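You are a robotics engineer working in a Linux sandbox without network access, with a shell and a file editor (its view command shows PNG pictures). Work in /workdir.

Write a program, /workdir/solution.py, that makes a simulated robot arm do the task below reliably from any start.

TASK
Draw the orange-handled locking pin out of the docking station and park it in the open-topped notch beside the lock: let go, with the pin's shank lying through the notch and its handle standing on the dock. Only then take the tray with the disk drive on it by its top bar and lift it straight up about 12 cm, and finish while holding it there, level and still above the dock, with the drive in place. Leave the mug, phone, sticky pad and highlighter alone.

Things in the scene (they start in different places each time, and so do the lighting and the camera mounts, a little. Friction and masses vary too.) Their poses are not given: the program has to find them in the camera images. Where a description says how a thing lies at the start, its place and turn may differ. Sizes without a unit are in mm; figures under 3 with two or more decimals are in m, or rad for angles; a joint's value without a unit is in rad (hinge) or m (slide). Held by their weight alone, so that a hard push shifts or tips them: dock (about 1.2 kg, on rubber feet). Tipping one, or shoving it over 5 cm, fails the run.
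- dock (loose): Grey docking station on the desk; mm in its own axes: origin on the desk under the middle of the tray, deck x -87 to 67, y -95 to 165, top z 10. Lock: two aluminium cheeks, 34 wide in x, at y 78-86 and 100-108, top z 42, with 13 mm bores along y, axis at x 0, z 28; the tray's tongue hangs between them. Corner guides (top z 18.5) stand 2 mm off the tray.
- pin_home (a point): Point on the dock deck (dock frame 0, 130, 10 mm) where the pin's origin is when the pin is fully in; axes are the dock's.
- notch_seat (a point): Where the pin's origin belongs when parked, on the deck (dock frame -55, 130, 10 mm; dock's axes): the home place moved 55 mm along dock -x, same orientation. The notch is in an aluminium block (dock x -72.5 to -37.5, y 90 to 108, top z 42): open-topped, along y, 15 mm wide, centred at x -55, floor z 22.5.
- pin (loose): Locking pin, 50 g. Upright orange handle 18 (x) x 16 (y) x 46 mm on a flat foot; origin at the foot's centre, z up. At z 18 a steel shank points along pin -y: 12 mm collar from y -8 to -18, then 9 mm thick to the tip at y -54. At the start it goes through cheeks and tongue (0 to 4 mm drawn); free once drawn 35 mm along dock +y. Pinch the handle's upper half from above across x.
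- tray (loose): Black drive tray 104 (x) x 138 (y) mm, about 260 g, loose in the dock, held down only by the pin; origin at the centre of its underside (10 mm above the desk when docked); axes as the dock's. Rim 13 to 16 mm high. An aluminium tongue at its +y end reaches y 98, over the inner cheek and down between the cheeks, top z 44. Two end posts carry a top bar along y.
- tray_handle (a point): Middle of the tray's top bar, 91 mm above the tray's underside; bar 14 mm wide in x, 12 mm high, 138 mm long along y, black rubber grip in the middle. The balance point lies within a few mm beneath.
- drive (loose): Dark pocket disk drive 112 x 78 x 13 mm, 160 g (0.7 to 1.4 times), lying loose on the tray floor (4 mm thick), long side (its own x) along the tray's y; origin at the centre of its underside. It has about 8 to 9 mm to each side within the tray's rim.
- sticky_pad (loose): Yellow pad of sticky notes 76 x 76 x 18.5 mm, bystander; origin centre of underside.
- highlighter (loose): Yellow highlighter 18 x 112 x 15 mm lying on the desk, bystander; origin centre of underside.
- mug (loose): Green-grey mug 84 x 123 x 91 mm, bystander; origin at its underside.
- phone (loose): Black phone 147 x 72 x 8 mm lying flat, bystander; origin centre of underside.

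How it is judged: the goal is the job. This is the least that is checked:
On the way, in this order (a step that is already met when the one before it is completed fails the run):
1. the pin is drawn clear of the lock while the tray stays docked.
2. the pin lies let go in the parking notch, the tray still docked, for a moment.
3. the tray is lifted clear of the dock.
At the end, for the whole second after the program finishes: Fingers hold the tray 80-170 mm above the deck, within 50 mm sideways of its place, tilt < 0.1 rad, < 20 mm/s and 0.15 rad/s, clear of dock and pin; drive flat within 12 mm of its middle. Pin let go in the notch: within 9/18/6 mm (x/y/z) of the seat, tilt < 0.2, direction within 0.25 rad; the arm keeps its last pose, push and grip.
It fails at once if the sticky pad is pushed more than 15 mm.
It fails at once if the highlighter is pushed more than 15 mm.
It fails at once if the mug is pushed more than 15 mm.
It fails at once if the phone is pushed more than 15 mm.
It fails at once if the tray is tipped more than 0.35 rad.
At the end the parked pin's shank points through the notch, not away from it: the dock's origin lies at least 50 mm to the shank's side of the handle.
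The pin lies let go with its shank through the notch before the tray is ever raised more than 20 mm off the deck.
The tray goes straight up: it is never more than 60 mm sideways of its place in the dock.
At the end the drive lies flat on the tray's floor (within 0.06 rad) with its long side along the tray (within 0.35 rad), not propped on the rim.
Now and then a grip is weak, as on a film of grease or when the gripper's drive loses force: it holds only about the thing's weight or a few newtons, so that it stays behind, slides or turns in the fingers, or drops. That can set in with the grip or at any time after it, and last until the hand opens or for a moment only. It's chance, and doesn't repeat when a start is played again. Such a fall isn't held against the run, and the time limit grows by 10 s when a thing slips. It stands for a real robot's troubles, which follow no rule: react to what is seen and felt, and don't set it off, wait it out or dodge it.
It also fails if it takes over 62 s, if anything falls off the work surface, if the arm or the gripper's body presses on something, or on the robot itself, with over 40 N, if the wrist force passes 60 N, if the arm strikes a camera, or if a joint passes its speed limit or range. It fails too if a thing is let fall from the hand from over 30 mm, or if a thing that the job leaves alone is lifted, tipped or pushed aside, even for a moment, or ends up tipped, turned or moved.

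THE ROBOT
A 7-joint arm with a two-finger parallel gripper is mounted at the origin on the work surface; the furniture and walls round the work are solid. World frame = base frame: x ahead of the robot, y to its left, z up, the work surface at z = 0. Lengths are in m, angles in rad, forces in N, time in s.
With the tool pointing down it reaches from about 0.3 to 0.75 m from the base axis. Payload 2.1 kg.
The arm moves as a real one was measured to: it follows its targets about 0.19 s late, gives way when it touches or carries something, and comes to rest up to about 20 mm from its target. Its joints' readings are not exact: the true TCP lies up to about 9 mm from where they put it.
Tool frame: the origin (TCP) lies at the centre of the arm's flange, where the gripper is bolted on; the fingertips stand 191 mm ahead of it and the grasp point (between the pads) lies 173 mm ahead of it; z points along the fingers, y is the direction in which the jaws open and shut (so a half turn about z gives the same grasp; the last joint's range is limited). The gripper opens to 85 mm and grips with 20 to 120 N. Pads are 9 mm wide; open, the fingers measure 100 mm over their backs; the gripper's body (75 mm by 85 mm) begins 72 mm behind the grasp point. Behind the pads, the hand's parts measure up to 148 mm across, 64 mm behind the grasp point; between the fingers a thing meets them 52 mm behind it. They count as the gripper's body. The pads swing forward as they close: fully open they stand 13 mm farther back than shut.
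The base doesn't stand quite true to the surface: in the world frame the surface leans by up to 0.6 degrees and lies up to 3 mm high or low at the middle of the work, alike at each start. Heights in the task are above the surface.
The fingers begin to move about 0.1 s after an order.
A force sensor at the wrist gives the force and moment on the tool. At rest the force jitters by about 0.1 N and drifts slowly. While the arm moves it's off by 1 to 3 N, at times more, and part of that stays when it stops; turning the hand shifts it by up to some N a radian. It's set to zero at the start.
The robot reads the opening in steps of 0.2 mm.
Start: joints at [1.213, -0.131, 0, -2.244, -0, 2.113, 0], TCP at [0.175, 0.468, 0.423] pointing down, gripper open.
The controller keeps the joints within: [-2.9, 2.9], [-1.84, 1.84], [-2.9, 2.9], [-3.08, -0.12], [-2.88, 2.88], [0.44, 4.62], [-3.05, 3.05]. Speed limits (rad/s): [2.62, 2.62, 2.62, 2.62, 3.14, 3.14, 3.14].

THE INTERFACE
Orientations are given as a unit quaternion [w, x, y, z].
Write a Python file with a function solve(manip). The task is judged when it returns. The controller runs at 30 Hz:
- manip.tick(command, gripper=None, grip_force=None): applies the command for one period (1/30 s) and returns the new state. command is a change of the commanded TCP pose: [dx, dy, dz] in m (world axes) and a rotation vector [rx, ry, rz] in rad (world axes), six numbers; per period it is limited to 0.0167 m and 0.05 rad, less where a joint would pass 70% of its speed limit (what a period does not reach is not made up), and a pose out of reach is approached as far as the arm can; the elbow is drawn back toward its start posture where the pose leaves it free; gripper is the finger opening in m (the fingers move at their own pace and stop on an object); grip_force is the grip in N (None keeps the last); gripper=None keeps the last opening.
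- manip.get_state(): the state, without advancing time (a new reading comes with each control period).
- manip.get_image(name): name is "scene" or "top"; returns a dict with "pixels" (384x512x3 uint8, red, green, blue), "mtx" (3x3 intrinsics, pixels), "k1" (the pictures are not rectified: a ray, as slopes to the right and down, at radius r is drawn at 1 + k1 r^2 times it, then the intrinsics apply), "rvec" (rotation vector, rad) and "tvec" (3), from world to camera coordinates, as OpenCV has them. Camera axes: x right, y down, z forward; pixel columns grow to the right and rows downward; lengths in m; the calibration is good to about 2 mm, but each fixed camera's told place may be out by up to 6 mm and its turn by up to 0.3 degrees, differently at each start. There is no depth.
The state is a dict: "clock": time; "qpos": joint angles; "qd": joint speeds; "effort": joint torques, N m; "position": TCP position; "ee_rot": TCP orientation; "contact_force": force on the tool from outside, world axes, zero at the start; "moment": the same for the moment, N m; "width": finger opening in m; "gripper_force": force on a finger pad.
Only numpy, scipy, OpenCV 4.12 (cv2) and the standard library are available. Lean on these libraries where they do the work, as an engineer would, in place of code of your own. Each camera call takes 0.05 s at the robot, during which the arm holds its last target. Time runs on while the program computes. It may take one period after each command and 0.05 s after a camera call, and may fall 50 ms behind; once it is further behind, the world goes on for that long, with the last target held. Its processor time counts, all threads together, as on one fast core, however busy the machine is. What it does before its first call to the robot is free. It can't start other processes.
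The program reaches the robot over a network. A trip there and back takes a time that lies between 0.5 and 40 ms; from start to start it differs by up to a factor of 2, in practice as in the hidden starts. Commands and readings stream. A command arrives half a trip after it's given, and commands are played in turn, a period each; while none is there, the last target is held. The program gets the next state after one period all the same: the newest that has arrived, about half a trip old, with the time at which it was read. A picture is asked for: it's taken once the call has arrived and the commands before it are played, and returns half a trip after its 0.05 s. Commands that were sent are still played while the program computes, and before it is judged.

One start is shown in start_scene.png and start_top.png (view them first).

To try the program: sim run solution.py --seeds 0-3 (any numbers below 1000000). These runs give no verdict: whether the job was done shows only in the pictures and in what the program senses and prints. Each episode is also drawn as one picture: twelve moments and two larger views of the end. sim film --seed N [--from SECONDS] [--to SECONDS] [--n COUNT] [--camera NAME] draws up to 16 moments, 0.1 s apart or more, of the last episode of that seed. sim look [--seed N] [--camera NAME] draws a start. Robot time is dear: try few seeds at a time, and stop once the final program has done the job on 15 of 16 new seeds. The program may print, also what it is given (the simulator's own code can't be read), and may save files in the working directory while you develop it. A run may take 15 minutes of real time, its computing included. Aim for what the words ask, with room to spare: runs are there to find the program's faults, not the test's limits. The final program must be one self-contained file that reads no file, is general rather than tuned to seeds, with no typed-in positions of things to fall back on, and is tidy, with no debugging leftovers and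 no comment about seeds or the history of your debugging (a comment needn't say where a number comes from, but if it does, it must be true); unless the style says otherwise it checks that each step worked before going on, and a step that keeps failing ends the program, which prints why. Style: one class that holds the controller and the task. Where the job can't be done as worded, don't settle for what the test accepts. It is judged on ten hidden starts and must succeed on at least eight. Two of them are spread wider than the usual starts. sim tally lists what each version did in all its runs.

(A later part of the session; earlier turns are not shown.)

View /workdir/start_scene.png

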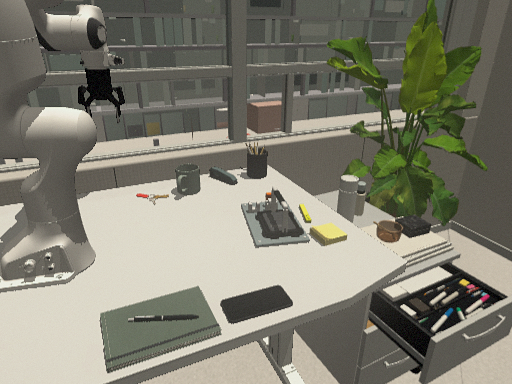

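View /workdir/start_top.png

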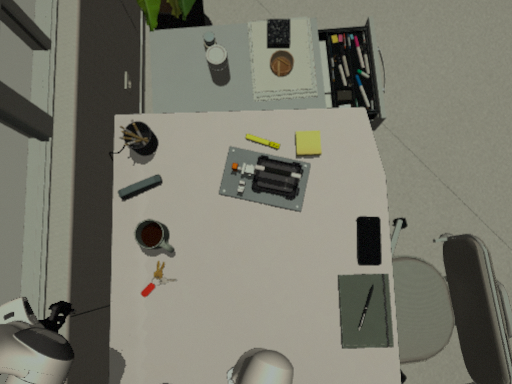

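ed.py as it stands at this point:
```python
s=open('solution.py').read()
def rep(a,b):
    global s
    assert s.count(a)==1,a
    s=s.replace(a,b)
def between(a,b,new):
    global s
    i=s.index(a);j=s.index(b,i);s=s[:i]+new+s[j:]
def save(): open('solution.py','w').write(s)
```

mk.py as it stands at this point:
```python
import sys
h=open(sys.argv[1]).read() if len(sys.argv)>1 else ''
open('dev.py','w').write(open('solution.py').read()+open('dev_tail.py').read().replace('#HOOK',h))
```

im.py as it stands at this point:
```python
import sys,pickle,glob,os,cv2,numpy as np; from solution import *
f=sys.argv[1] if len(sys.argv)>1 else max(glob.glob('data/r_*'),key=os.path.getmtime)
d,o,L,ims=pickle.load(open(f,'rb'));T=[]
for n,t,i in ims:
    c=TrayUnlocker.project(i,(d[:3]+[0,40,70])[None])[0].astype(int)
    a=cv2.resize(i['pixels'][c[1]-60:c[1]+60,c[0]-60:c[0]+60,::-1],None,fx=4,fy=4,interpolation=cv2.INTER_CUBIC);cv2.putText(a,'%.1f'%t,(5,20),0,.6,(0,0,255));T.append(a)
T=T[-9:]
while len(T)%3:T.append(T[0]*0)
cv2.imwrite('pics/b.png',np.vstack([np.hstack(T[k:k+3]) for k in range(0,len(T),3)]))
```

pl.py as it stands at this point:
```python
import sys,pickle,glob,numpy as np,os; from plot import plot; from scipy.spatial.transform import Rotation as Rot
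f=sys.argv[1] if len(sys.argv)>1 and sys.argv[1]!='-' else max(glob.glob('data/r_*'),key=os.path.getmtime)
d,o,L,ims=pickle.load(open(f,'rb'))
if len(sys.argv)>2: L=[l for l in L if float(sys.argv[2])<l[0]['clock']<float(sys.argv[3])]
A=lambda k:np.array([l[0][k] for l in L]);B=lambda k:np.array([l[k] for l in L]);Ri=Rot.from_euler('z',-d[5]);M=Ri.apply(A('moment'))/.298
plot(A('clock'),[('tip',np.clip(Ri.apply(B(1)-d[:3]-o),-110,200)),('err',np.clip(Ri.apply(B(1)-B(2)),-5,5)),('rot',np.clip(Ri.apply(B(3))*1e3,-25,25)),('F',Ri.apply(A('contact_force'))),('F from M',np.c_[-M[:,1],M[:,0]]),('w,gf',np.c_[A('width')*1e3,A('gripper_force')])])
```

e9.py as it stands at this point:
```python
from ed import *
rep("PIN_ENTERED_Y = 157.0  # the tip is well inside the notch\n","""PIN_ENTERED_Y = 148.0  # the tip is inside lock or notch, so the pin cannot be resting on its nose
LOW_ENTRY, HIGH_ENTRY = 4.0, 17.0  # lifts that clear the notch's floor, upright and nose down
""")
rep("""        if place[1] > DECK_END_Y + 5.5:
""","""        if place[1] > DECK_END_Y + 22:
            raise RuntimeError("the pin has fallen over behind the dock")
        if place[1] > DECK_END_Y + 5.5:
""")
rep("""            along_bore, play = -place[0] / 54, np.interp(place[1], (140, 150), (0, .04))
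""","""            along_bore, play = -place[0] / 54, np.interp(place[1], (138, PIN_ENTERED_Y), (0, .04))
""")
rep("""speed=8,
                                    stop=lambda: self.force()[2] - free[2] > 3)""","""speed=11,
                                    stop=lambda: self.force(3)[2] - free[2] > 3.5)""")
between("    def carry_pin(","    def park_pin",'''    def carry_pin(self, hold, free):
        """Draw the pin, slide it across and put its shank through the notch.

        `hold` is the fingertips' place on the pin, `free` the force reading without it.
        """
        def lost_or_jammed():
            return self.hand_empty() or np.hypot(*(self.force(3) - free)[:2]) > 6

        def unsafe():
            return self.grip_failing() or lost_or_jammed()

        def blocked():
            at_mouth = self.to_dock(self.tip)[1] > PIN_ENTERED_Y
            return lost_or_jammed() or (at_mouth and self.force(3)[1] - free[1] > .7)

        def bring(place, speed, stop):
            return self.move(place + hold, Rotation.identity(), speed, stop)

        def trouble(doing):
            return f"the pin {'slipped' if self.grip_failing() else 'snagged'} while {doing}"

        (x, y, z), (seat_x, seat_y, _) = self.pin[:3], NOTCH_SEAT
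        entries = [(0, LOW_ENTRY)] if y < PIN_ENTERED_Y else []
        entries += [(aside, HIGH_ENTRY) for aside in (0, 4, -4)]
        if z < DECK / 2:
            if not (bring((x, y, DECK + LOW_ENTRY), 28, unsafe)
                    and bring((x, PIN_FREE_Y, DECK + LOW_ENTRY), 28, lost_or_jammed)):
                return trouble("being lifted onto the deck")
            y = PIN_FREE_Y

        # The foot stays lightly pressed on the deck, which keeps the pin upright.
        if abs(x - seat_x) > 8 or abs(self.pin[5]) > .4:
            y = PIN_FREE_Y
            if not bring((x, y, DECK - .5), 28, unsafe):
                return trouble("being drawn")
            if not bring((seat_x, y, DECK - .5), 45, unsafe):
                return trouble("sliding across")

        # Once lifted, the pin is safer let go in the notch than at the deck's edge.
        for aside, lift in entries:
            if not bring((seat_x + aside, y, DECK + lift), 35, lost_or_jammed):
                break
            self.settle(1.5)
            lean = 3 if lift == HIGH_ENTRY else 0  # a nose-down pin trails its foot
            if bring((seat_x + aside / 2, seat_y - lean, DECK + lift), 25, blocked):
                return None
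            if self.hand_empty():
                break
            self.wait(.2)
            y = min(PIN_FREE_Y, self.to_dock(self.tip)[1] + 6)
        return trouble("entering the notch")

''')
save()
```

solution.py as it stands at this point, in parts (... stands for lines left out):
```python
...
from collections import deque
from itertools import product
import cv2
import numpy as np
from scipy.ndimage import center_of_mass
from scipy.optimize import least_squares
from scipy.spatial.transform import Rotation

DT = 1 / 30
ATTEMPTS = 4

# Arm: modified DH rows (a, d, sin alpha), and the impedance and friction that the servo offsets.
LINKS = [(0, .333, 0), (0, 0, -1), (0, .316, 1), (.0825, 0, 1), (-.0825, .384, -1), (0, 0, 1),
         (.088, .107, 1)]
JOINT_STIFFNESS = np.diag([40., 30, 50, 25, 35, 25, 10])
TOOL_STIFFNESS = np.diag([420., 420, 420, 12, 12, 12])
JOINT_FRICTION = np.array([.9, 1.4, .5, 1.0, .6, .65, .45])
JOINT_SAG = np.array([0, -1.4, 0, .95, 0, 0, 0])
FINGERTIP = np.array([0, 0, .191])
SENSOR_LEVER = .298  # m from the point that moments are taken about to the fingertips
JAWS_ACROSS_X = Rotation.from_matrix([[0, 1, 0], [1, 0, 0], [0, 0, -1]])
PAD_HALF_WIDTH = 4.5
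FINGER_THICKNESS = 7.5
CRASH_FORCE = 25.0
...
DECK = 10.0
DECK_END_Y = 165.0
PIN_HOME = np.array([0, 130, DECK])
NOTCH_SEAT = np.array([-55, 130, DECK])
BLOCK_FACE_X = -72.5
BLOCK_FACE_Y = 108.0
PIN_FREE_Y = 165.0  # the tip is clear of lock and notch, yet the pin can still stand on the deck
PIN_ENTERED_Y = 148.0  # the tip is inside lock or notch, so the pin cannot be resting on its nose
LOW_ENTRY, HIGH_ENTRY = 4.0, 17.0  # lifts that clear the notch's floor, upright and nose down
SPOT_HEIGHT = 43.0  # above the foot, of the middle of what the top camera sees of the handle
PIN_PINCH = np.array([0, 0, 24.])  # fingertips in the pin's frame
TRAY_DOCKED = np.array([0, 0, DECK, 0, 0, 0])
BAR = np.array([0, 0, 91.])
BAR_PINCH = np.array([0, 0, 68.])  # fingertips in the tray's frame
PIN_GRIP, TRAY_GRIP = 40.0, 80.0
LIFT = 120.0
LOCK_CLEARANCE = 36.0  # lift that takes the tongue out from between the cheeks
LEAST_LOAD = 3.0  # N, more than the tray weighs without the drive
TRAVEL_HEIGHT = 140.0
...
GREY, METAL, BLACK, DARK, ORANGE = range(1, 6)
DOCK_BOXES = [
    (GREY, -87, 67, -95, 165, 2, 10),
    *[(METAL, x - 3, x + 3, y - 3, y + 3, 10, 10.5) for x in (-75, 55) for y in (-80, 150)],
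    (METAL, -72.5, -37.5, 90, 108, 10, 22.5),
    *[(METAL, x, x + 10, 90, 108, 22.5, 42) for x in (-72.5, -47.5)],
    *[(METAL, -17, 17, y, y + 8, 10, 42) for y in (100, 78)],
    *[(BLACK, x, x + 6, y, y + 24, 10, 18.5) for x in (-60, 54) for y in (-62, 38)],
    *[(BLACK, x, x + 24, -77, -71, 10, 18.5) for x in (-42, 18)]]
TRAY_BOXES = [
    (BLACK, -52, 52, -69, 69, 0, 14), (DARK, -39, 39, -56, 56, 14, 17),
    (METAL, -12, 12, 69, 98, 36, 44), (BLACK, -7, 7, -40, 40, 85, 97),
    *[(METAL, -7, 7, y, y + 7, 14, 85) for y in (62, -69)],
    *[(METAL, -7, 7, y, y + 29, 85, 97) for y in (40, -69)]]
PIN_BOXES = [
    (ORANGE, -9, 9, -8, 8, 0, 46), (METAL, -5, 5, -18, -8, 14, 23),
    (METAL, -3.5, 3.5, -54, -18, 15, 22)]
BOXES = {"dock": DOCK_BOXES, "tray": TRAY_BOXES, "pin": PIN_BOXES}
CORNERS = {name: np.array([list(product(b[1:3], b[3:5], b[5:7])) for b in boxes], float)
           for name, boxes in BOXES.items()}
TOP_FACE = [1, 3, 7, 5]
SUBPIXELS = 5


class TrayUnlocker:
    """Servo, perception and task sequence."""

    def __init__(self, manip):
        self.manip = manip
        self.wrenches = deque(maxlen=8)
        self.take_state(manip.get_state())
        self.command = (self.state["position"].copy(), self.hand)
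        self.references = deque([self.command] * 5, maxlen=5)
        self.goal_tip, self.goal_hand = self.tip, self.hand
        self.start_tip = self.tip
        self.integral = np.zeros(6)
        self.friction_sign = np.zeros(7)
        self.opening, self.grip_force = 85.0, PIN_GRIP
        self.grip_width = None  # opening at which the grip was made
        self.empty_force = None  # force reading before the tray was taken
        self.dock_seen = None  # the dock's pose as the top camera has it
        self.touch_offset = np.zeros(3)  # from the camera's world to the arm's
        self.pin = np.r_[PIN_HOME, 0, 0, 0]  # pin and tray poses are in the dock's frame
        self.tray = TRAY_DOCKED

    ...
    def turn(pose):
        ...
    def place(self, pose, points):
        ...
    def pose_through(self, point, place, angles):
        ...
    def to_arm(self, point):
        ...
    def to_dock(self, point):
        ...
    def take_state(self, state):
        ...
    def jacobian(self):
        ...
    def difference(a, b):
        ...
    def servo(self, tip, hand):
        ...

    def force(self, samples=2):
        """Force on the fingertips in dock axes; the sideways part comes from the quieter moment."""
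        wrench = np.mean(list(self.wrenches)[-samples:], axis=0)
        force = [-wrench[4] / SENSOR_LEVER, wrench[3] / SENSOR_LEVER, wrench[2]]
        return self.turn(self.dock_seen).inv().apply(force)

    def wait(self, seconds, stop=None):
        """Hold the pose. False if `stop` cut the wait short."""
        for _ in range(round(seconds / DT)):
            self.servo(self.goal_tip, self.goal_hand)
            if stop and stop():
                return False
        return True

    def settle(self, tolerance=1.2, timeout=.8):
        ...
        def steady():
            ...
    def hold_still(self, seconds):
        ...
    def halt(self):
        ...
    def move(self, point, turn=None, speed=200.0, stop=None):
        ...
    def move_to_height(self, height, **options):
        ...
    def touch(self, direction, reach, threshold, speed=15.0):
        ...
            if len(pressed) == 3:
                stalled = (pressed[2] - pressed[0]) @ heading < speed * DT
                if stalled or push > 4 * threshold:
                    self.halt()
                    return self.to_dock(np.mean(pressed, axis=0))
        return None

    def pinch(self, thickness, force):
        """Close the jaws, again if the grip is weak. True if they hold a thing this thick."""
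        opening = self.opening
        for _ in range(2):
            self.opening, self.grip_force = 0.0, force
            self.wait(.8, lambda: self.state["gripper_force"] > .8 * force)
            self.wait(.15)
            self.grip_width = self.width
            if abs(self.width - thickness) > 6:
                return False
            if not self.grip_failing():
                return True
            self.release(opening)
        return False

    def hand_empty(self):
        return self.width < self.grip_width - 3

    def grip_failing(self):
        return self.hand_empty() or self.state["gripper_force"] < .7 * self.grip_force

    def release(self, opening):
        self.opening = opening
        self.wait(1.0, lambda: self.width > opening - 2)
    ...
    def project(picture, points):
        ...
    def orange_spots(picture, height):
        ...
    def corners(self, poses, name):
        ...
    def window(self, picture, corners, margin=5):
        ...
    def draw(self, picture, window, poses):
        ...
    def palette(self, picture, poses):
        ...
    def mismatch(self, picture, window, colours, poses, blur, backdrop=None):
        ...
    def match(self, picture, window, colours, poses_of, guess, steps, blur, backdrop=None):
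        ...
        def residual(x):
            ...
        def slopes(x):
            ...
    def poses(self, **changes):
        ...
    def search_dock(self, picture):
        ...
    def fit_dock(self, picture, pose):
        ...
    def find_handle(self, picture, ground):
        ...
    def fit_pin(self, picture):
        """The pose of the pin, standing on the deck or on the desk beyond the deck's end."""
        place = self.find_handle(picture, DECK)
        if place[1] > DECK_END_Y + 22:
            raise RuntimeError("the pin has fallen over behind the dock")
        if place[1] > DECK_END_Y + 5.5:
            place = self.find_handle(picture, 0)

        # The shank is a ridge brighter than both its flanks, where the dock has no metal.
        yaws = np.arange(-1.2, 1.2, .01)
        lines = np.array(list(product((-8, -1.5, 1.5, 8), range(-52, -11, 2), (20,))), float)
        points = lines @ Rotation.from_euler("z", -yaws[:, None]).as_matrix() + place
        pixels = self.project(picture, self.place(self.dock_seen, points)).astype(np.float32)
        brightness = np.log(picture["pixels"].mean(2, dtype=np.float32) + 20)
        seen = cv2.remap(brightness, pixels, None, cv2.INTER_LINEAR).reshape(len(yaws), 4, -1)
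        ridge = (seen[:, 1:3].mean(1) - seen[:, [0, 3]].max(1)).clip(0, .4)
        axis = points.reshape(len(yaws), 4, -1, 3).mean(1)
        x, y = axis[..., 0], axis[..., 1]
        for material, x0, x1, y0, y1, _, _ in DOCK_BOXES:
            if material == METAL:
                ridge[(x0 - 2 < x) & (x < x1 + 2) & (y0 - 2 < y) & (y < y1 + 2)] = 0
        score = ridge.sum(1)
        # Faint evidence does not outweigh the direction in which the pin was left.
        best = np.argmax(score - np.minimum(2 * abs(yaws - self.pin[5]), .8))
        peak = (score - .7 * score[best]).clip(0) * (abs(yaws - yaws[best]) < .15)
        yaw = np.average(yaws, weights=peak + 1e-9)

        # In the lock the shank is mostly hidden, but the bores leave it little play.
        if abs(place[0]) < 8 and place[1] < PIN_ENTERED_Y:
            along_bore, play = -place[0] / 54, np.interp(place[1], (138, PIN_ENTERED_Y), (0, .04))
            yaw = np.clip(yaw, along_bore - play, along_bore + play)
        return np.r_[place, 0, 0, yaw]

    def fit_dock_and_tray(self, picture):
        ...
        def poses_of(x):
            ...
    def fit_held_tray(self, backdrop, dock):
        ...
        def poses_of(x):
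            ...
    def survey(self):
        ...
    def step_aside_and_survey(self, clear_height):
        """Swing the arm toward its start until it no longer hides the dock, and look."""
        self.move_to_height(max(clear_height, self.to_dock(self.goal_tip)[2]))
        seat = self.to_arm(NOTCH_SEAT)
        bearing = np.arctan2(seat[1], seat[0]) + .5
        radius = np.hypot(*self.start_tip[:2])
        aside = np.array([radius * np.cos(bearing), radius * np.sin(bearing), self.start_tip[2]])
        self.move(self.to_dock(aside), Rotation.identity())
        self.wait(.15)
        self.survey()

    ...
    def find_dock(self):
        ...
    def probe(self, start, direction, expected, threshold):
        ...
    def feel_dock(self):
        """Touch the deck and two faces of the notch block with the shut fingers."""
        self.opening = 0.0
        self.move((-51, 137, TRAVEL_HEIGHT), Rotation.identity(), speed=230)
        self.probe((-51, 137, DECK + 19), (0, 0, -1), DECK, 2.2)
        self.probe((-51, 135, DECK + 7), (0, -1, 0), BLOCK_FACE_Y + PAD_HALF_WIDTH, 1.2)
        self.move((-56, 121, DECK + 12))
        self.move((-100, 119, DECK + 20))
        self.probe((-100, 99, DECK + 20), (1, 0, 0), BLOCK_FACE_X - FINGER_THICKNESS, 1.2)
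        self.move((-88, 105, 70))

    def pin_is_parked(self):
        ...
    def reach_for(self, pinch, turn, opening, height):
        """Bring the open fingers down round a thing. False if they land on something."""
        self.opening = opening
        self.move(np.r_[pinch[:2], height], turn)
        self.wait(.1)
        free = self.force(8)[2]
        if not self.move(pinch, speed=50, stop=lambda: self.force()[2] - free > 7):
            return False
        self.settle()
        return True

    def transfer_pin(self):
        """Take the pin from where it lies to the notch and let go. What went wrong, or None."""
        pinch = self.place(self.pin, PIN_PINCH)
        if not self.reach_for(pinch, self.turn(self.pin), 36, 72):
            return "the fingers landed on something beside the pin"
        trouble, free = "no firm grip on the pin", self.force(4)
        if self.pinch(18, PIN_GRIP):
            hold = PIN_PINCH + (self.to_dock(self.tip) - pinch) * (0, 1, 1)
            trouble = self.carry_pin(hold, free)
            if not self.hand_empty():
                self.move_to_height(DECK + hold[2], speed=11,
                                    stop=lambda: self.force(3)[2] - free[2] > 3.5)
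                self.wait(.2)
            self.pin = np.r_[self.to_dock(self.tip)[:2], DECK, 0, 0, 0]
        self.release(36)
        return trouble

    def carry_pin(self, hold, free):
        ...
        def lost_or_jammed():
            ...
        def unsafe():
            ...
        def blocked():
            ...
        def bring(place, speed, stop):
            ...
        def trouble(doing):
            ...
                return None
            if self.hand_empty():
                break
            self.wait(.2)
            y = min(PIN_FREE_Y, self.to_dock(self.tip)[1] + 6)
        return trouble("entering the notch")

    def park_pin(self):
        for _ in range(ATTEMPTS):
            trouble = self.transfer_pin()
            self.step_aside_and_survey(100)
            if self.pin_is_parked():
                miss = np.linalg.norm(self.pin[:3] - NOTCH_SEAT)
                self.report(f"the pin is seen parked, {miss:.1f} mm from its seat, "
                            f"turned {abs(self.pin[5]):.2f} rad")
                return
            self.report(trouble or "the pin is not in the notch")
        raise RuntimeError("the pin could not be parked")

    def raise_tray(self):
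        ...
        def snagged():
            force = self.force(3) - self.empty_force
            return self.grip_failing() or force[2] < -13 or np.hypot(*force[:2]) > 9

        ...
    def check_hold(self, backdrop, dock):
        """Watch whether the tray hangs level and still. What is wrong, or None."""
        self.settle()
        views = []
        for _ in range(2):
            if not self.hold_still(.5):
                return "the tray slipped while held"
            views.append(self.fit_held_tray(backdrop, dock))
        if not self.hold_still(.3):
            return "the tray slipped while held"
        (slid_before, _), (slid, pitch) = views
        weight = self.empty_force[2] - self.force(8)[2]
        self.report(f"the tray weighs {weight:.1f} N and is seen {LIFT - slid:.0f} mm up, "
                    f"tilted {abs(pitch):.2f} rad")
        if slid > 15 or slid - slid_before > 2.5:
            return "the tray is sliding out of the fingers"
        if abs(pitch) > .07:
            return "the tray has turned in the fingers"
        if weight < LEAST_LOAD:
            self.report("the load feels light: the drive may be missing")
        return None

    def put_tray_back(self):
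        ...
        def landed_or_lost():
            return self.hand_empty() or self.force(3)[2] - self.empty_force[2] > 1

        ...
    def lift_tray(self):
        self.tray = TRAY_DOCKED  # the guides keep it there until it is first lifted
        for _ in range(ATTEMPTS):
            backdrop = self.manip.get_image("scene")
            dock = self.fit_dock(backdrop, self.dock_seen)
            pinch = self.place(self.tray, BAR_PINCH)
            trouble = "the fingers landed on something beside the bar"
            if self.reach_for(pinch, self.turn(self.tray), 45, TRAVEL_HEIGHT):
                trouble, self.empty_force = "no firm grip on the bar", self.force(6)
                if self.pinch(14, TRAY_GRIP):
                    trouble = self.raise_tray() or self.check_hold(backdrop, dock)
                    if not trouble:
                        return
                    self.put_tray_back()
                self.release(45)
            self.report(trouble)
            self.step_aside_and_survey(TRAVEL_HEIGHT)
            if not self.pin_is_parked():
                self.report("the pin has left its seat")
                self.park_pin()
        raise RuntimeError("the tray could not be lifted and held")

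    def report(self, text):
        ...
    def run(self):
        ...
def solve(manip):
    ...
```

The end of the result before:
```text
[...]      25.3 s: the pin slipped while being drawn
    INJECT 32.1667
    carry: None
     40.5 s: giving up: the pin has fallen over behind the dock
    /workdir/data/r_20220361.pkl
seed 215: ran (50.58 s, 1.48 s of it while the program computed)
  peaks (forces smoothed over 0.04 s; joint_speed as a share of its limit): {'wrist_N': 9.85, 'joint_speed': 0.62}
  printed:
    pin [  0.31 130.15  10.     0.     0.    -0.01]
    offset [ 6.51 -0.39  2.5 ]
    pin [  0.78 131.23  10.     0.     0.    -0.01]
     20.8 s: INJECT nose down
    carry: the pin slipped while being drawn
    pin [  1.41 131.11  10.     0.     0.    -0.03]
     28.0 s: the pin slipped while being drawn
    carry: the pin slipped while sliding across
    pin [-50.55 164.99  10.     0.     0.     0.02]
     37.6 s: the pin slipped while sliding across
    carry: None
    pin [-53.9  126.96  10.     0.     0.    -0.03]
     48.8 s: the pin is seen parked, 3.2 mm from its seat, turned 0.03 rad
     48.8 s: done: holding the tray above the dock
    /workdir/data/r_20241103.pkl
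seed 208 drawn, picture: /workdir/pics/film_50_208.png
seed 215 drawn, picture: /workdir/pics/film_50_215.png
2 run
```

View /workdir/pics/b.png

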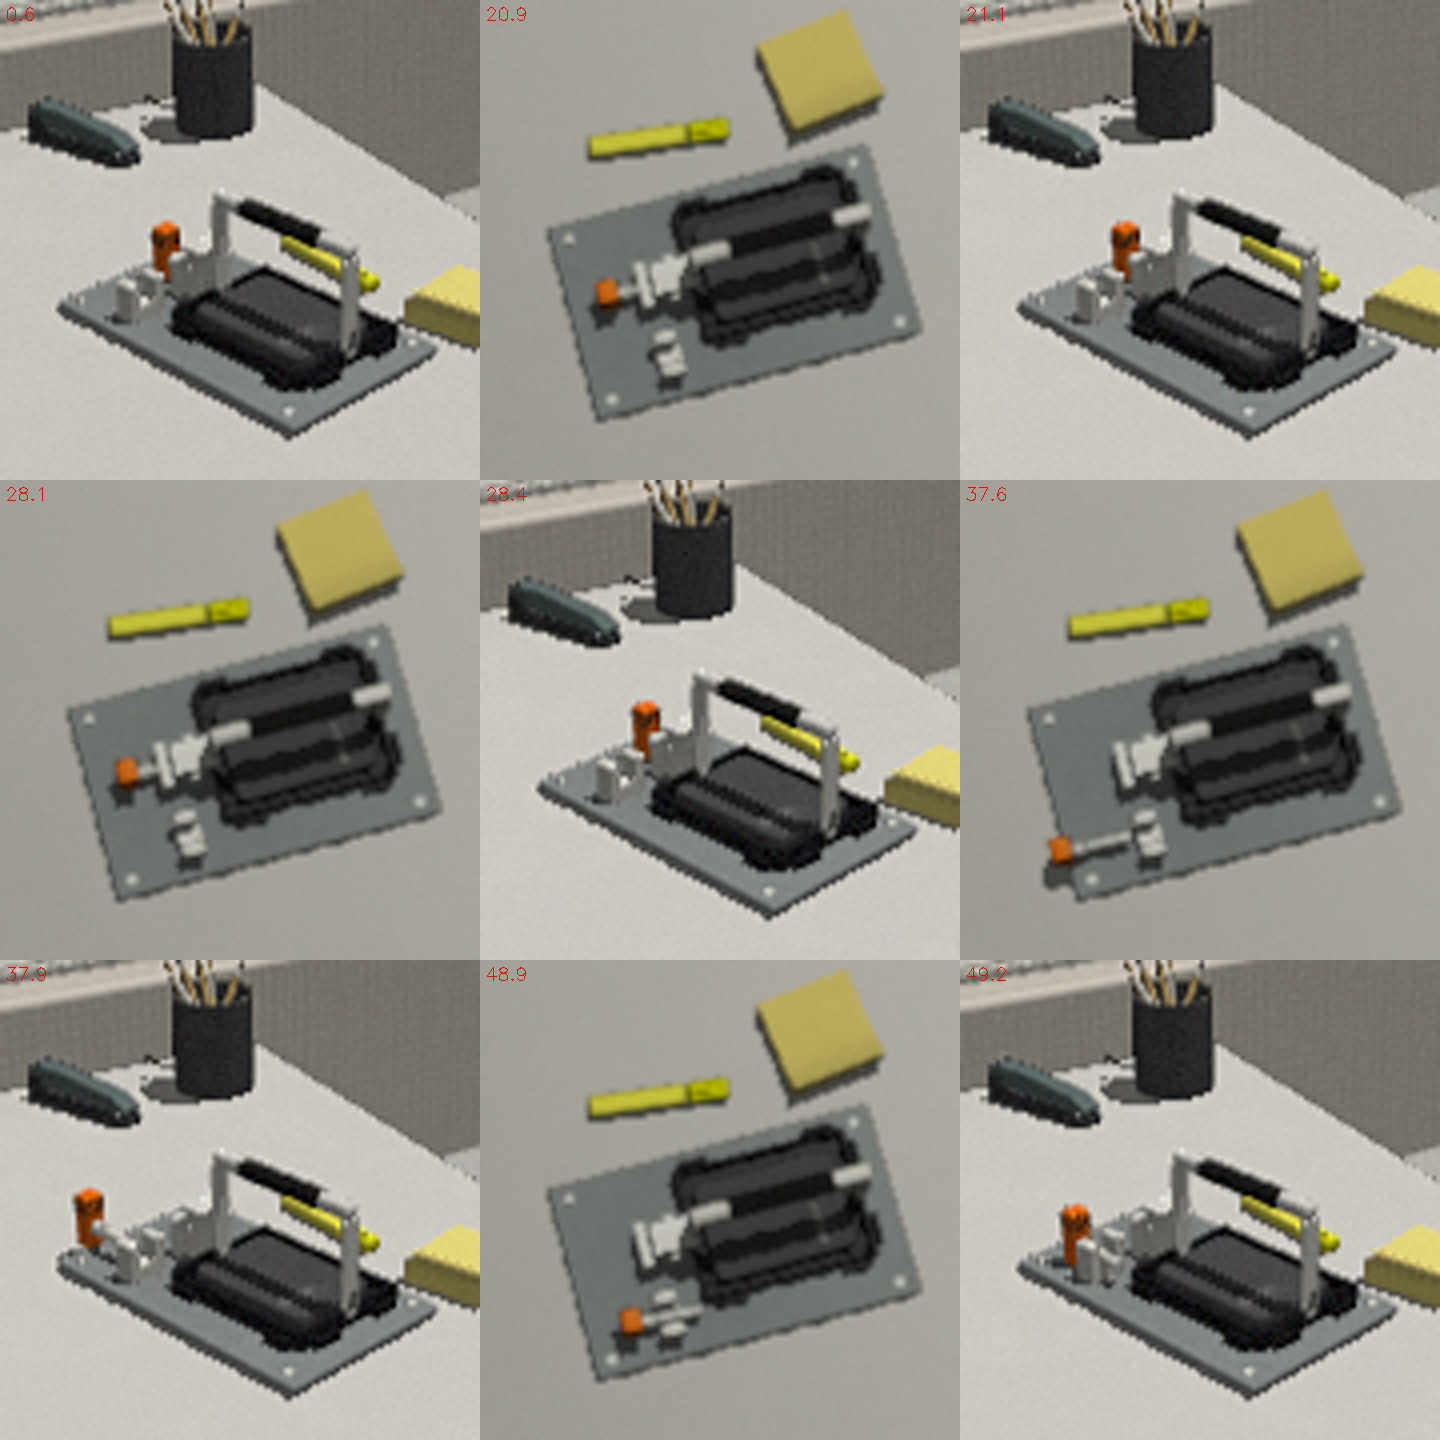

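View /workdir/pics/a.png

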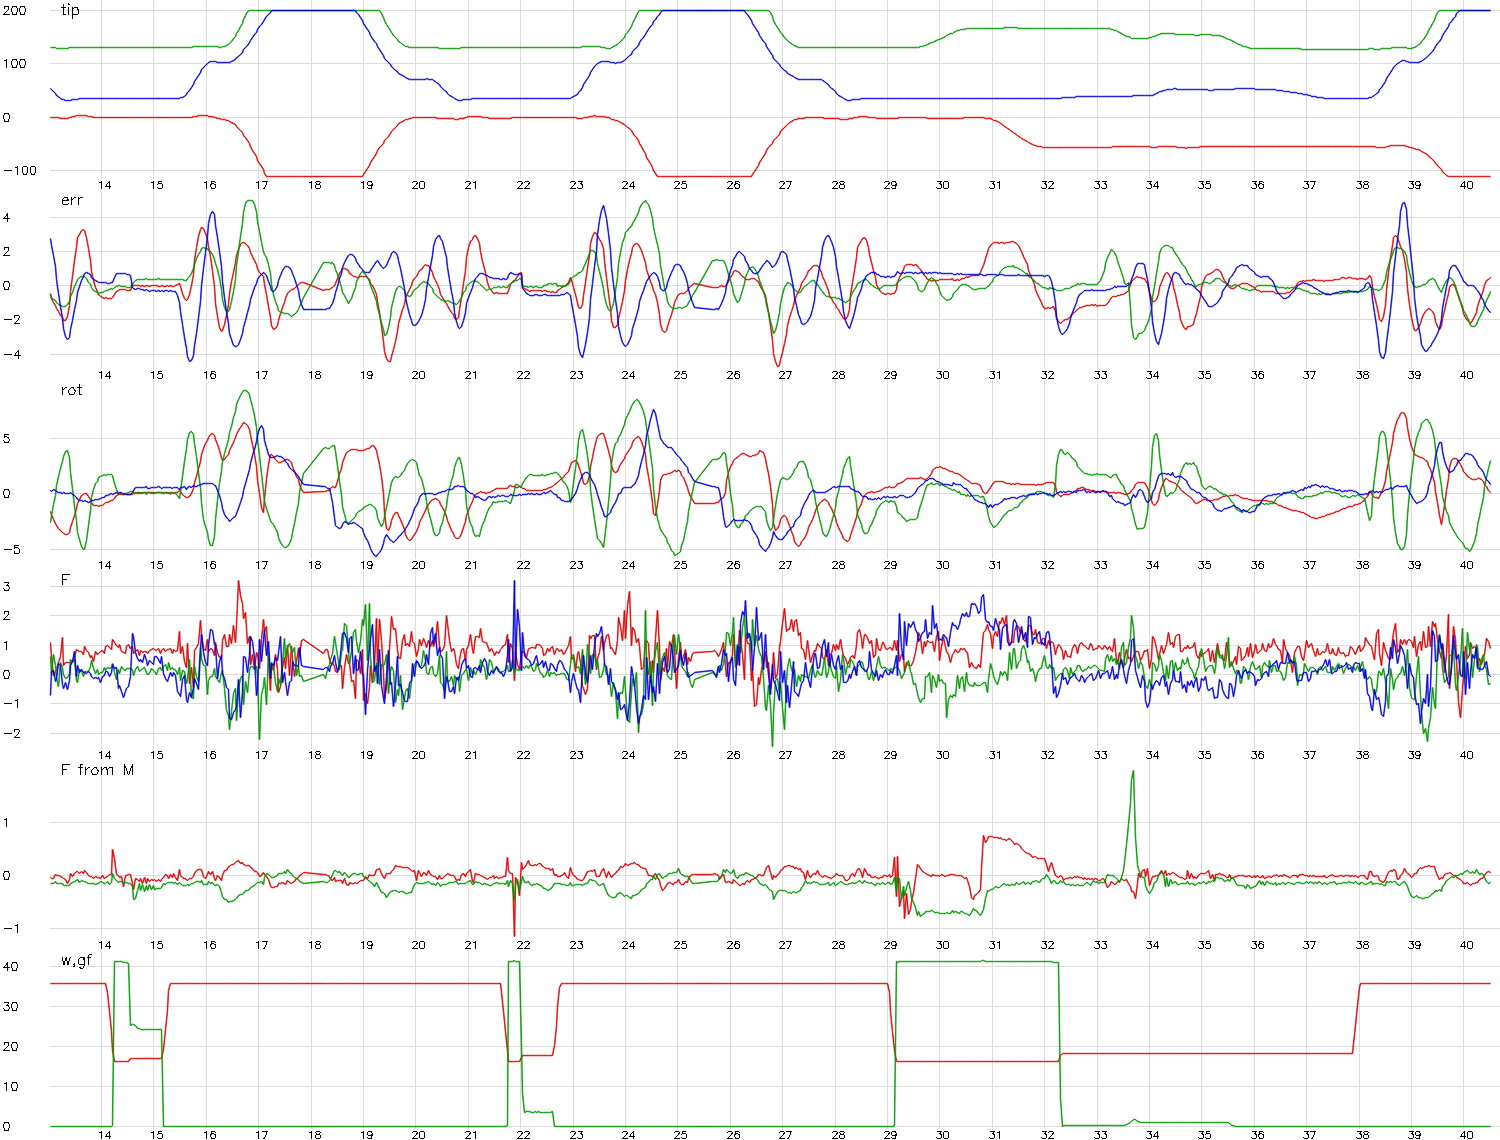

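```bash
cd /workdir; cat > e10.py <<'E'
from ed import *
rep("ATTEMPTS = 4","ATTEMPTS = 5")
between("PIN_ENTERED_Y =","SPOT_HEIGHT =","""NOSE_UP = Rotation.from_euler("x", -.05)  # takes the pin's tip well over the notch's floor
LEVEL = Rotation.identity()
SLIDING = DECK - .8  # goal height that keeps the pin's foot lightly pressed on the deck
RAISED = DECK + 17  # height at which even a nose-down pin clears the notch's floor
""")
rep("abs(place[0]) < 8 and place[1] < PIN_ENTERED_Y","abs(place[0]) < 8 and place[1] < 150")
rep("(138, PIN_ENTERED_Y)","(140, 150)")
between("    def pinch(","    def grip_failing",'''    def pinch_and(self, action, thickness, force):
        """Grip a thing this thick and do `action` with it. What went wrong, or None.

        A grip that weakens before the thing has left its place is renewed on the spot.
        """
        start, opening = self.to_dock(self.goal_tip), self.opening
        self.thickness = thickness
        for tries_left in (2, 1, 0):
            self.opening, self.grip_force = 0.0, force
            self.wait(.8, lambda: self.state["gripper_force"] > .8 * force)
            self.wait(.15)
            firm = not self.grip_failing() and self.width < thickness + 6
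            trouble = action() if firm else "no firm grip"
            in_place = np.linalg.norm(self.to_dock(self.tip) - start) < 5 and not self.hand_empty()
            if not (tries_left and in_place and self.grip_failing()):
                return trouble
            self.report("the grip is weak: gripping again")
            self.move(start)
            self.release(opening)

    def hand_empty(self):
        return self.width < self.thickness - 6

''')
rep("self.grip_width = None  # opening at which the grip was made","self.thickness = None  # of the thing in the fingers")
rep("self.empty_force = None  # force reading before the tray was taken","self.empty_force = None  # force reading just before it was taken")
rep("""        self.settle()
        return True

    def transfer""","""        self.settle()
        self.empty_force = self.force(6)
        return True

    def transfer""")
rep("    def wait(self,",'''    def load(self, samples=3):
        """The part of the force that is due to the thing in the fingers."""
        return self.force(samples) - self.empty_force

    def wait(self,''')
between('        trouble, free = "no firm grip on the pin"',"    def park_pin",'''        trouble = self.pinch_and(self.carry_pin, 18, PIN_GRIP)
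        if not self.hand_empty():
            self.move_to_height(DECK + PIN_PINCH[2], speed=11, stop=lambda: self.load()[2] > 3.5)
            self.wait(.15)
        self.pin = np.r_[self.to_dock(self.tip)[:2], DECK, 0, 0, 0]
        self.release(36)
        return trouble

    def carry_pin(self):
        """Draw the pinched pin, slide it across and put its shank through the notch.

        The foot stays on the deck if it can, so that the pin stands upright wherever it is left.
        """
        def lost_or_jammed():
            return self.hand_empty() or np.hypot(*self.load()[:2]) > 6

        def unsafe():
            return self.grip_failing() or lost_or_jammed()

        def blocked():
            return lost_or_jammed() or self.load()[1] > 2.5

        def bring(place, stop, turn=LEVEL, speed=28):
            return self.move(place + hold, turn, speed, stop)

        def trouble(doing):
            return f"the pin {'slipped' if self.grip_failing() else 'snagged'} while {doing}"

        hold = (self.to_dock(self.tip) - self.pin[:3]) * (0, 1, 1)
        (x, y, z), (seat_x, seat_y, _) = self.pin[:3], NOTCH_SEAT
        if z < DECK / 2:
            if not (bring((x, y, DECK + 4), unsafe)
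                    and bring((x, PIN_FREE_Y, DECK + 4), lost_or_jammed)):
                return trouble("being lifted onto the deck")
            y = PIN_FREE_Y
        if abs(x - seat_x) > 8 or abs(self.pin[5]) > .4:
            y = PIN_FREE_Y
            if not bring((x, y, SLIDING), unsafe):
                return trouble("being drawn")
        if not bring((seat_x, y, SLIDING), unsafe, NOSE_UP, 38):
            return trouble("sliding across")
        self.settle(1.6)
        if bring((seat_x, seat_y, DECK), lambda: unsafe() or blocked()):
            return None

        # The tip has met the block: its nose is down, or it points beside the notch.
        for aside in (0, 4, -4):
            if self.grip_failing():
                break
            self.report("the pin's tip meets the block: trying higher up")
            y = min(PIN_FREE_Y, self.to_dock(self.tip)[1] + 4)
            if not bring((seat_x + aside, y, RAISED), self.hand_empty):
                break
            self.settle(1.6)
            if bring((seat_x + aside / 2, seat_y - 3, RAISED), blocked):
                return None
        return trouble("entering the notch")

''')
rep("            force = self.force(3) - self.empty_force\n            return self.grip_failing() or force[2] < -13 or np.hypot(*force[:2]) > 9","            load = self.load()\n            return self.grip_failing() or load[2] < -13 or np.hypot(*load[:2]) > 9")
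rep("self.empty_force[2] - self.force(8)[2]","-self.load(8)[2]")
rep("self.force(3)[2] - self.empty_force[2] > 1","self.load()[2] > 1")
between('                trouble, self.empty_force =',"                self.release(45)",'''                trouble = (self.pinch_and(self.raise_tray, 14, TRAY_GRIP)
                           or self.check_hold(backdrop, dock))
                if not trouble:
                    return
                self.put_tray_back()
''')
import ed
h,t=ed.s.split("class TrayUnlocker"); ed.s=h+"class TrayUnlocker"+t.replace("Rotation.identity()","LEVEL")
save()
E
python3 e10.py
cat > h5.txt <<'E'
    done=False; phase=None
    def carry_pin(s):
        if not s.done and s.dock_seen[5]>.15:
            hold=PIN_PINCH
            if not s.move((0,165,10)+hold,speed=30,stop=s.grip_failing): return 'weak'
            s.done=True; s.move((-55,165,14)+hold); R=Rotation.from_euler('x',.28)
            s.move(R.apply(hold)+(-55,170,15),R,5); s.move(R.apply(hold)+(-55,170,12.3),R,5); s.wait(.4); s.release(30); s.thickness=60
            return 'INJECT nose down'
        s.phase='pin'; r=super().carry_pin(); s.phase=None; print('carry:',r); return r
    def survey(s):
        TrayUnlocker.survey(s); print('pin',s.pin); s.manip.get_image('scene')
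    def take_state(s,st):
        super().take_state(st)
        if s.phase and not s.done and s.to_dock(s.tip)[0]<-54:
            s.done=True; s.opening=18.2; print('INJECT',st['clock'])
    def lift_tray(s): raise RuntimeError('test ends before the tray')
E
python3 mk.py h5.txt; sim run dev.py --seeds 208,215 | tee o.txt; python3 im.py $(grep -o 'data/r.*pkl' o.txt|tail -1); python3 pl.py $(grep -m1 -o 'data/r.*pkl' o.txt) 13 45
```

View /workdir/pics/b.png

View /workdir/pics/a.png

```text
seed 208: ran (30.61 s, 0.83 s of it while the program computed)
  peaks (forces smoothed over 0.04 s; joint_speed as a share of its limit): {'wrist_N': 9.12, 'joint_speed': 0.37}
  printed:
    pin [ -0.27 129.87  10.     0.     0.     0.  ]
    offset [6.   4.14 3.21]
    INJECT 16.925
    carry: the pin slipped while sliding across
    pin [-58.21 164.6   10.     0.     0.    -0.  ]
     20.1 s: the pin slipped while sliding across
    carry: None
    pin [-55.63 130.89  10.     0.     0.    -0.  ]
     29.0 s: the pin is seen parked, 1.1 mm from its seat, turned 0.00 rad
     29.0 s: giving up: test ends before the tray
    /workdir/data/r_20320947.pkl
seed 215: ran (33.44 s, 1.03 s of it while the program computed)
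  peaks (forces smoothed over 0.04 s; joint_speed as a share of its limit): {'wrist_N': 9.86, 'joint_speed': 0.62}
  printed:
    pin [  0.3  130.17  10.     0.     0.    -0.01]
    offset [ 6.54 -0.37  2.51]
    pin [-51.09 179.77   0.     0.     0.     0.08]
     21.3 s: INJECT nose down
    carry: None
    pin [-54.46 130.56  10.     0.     0.    -0.03]
     31.8 s: the pin is seen parked, 0.8 mm from its seat, turned 0.03 rad
     31.8 s: giving up: test ends before the tray
    /workdir/data/r_20323237.pkl
seed 208 drawn, picture: /workdir/pics/film_52_208.png
seed 215 drawn, picture: /workdir/pics/film_52_215.png
2 run
```

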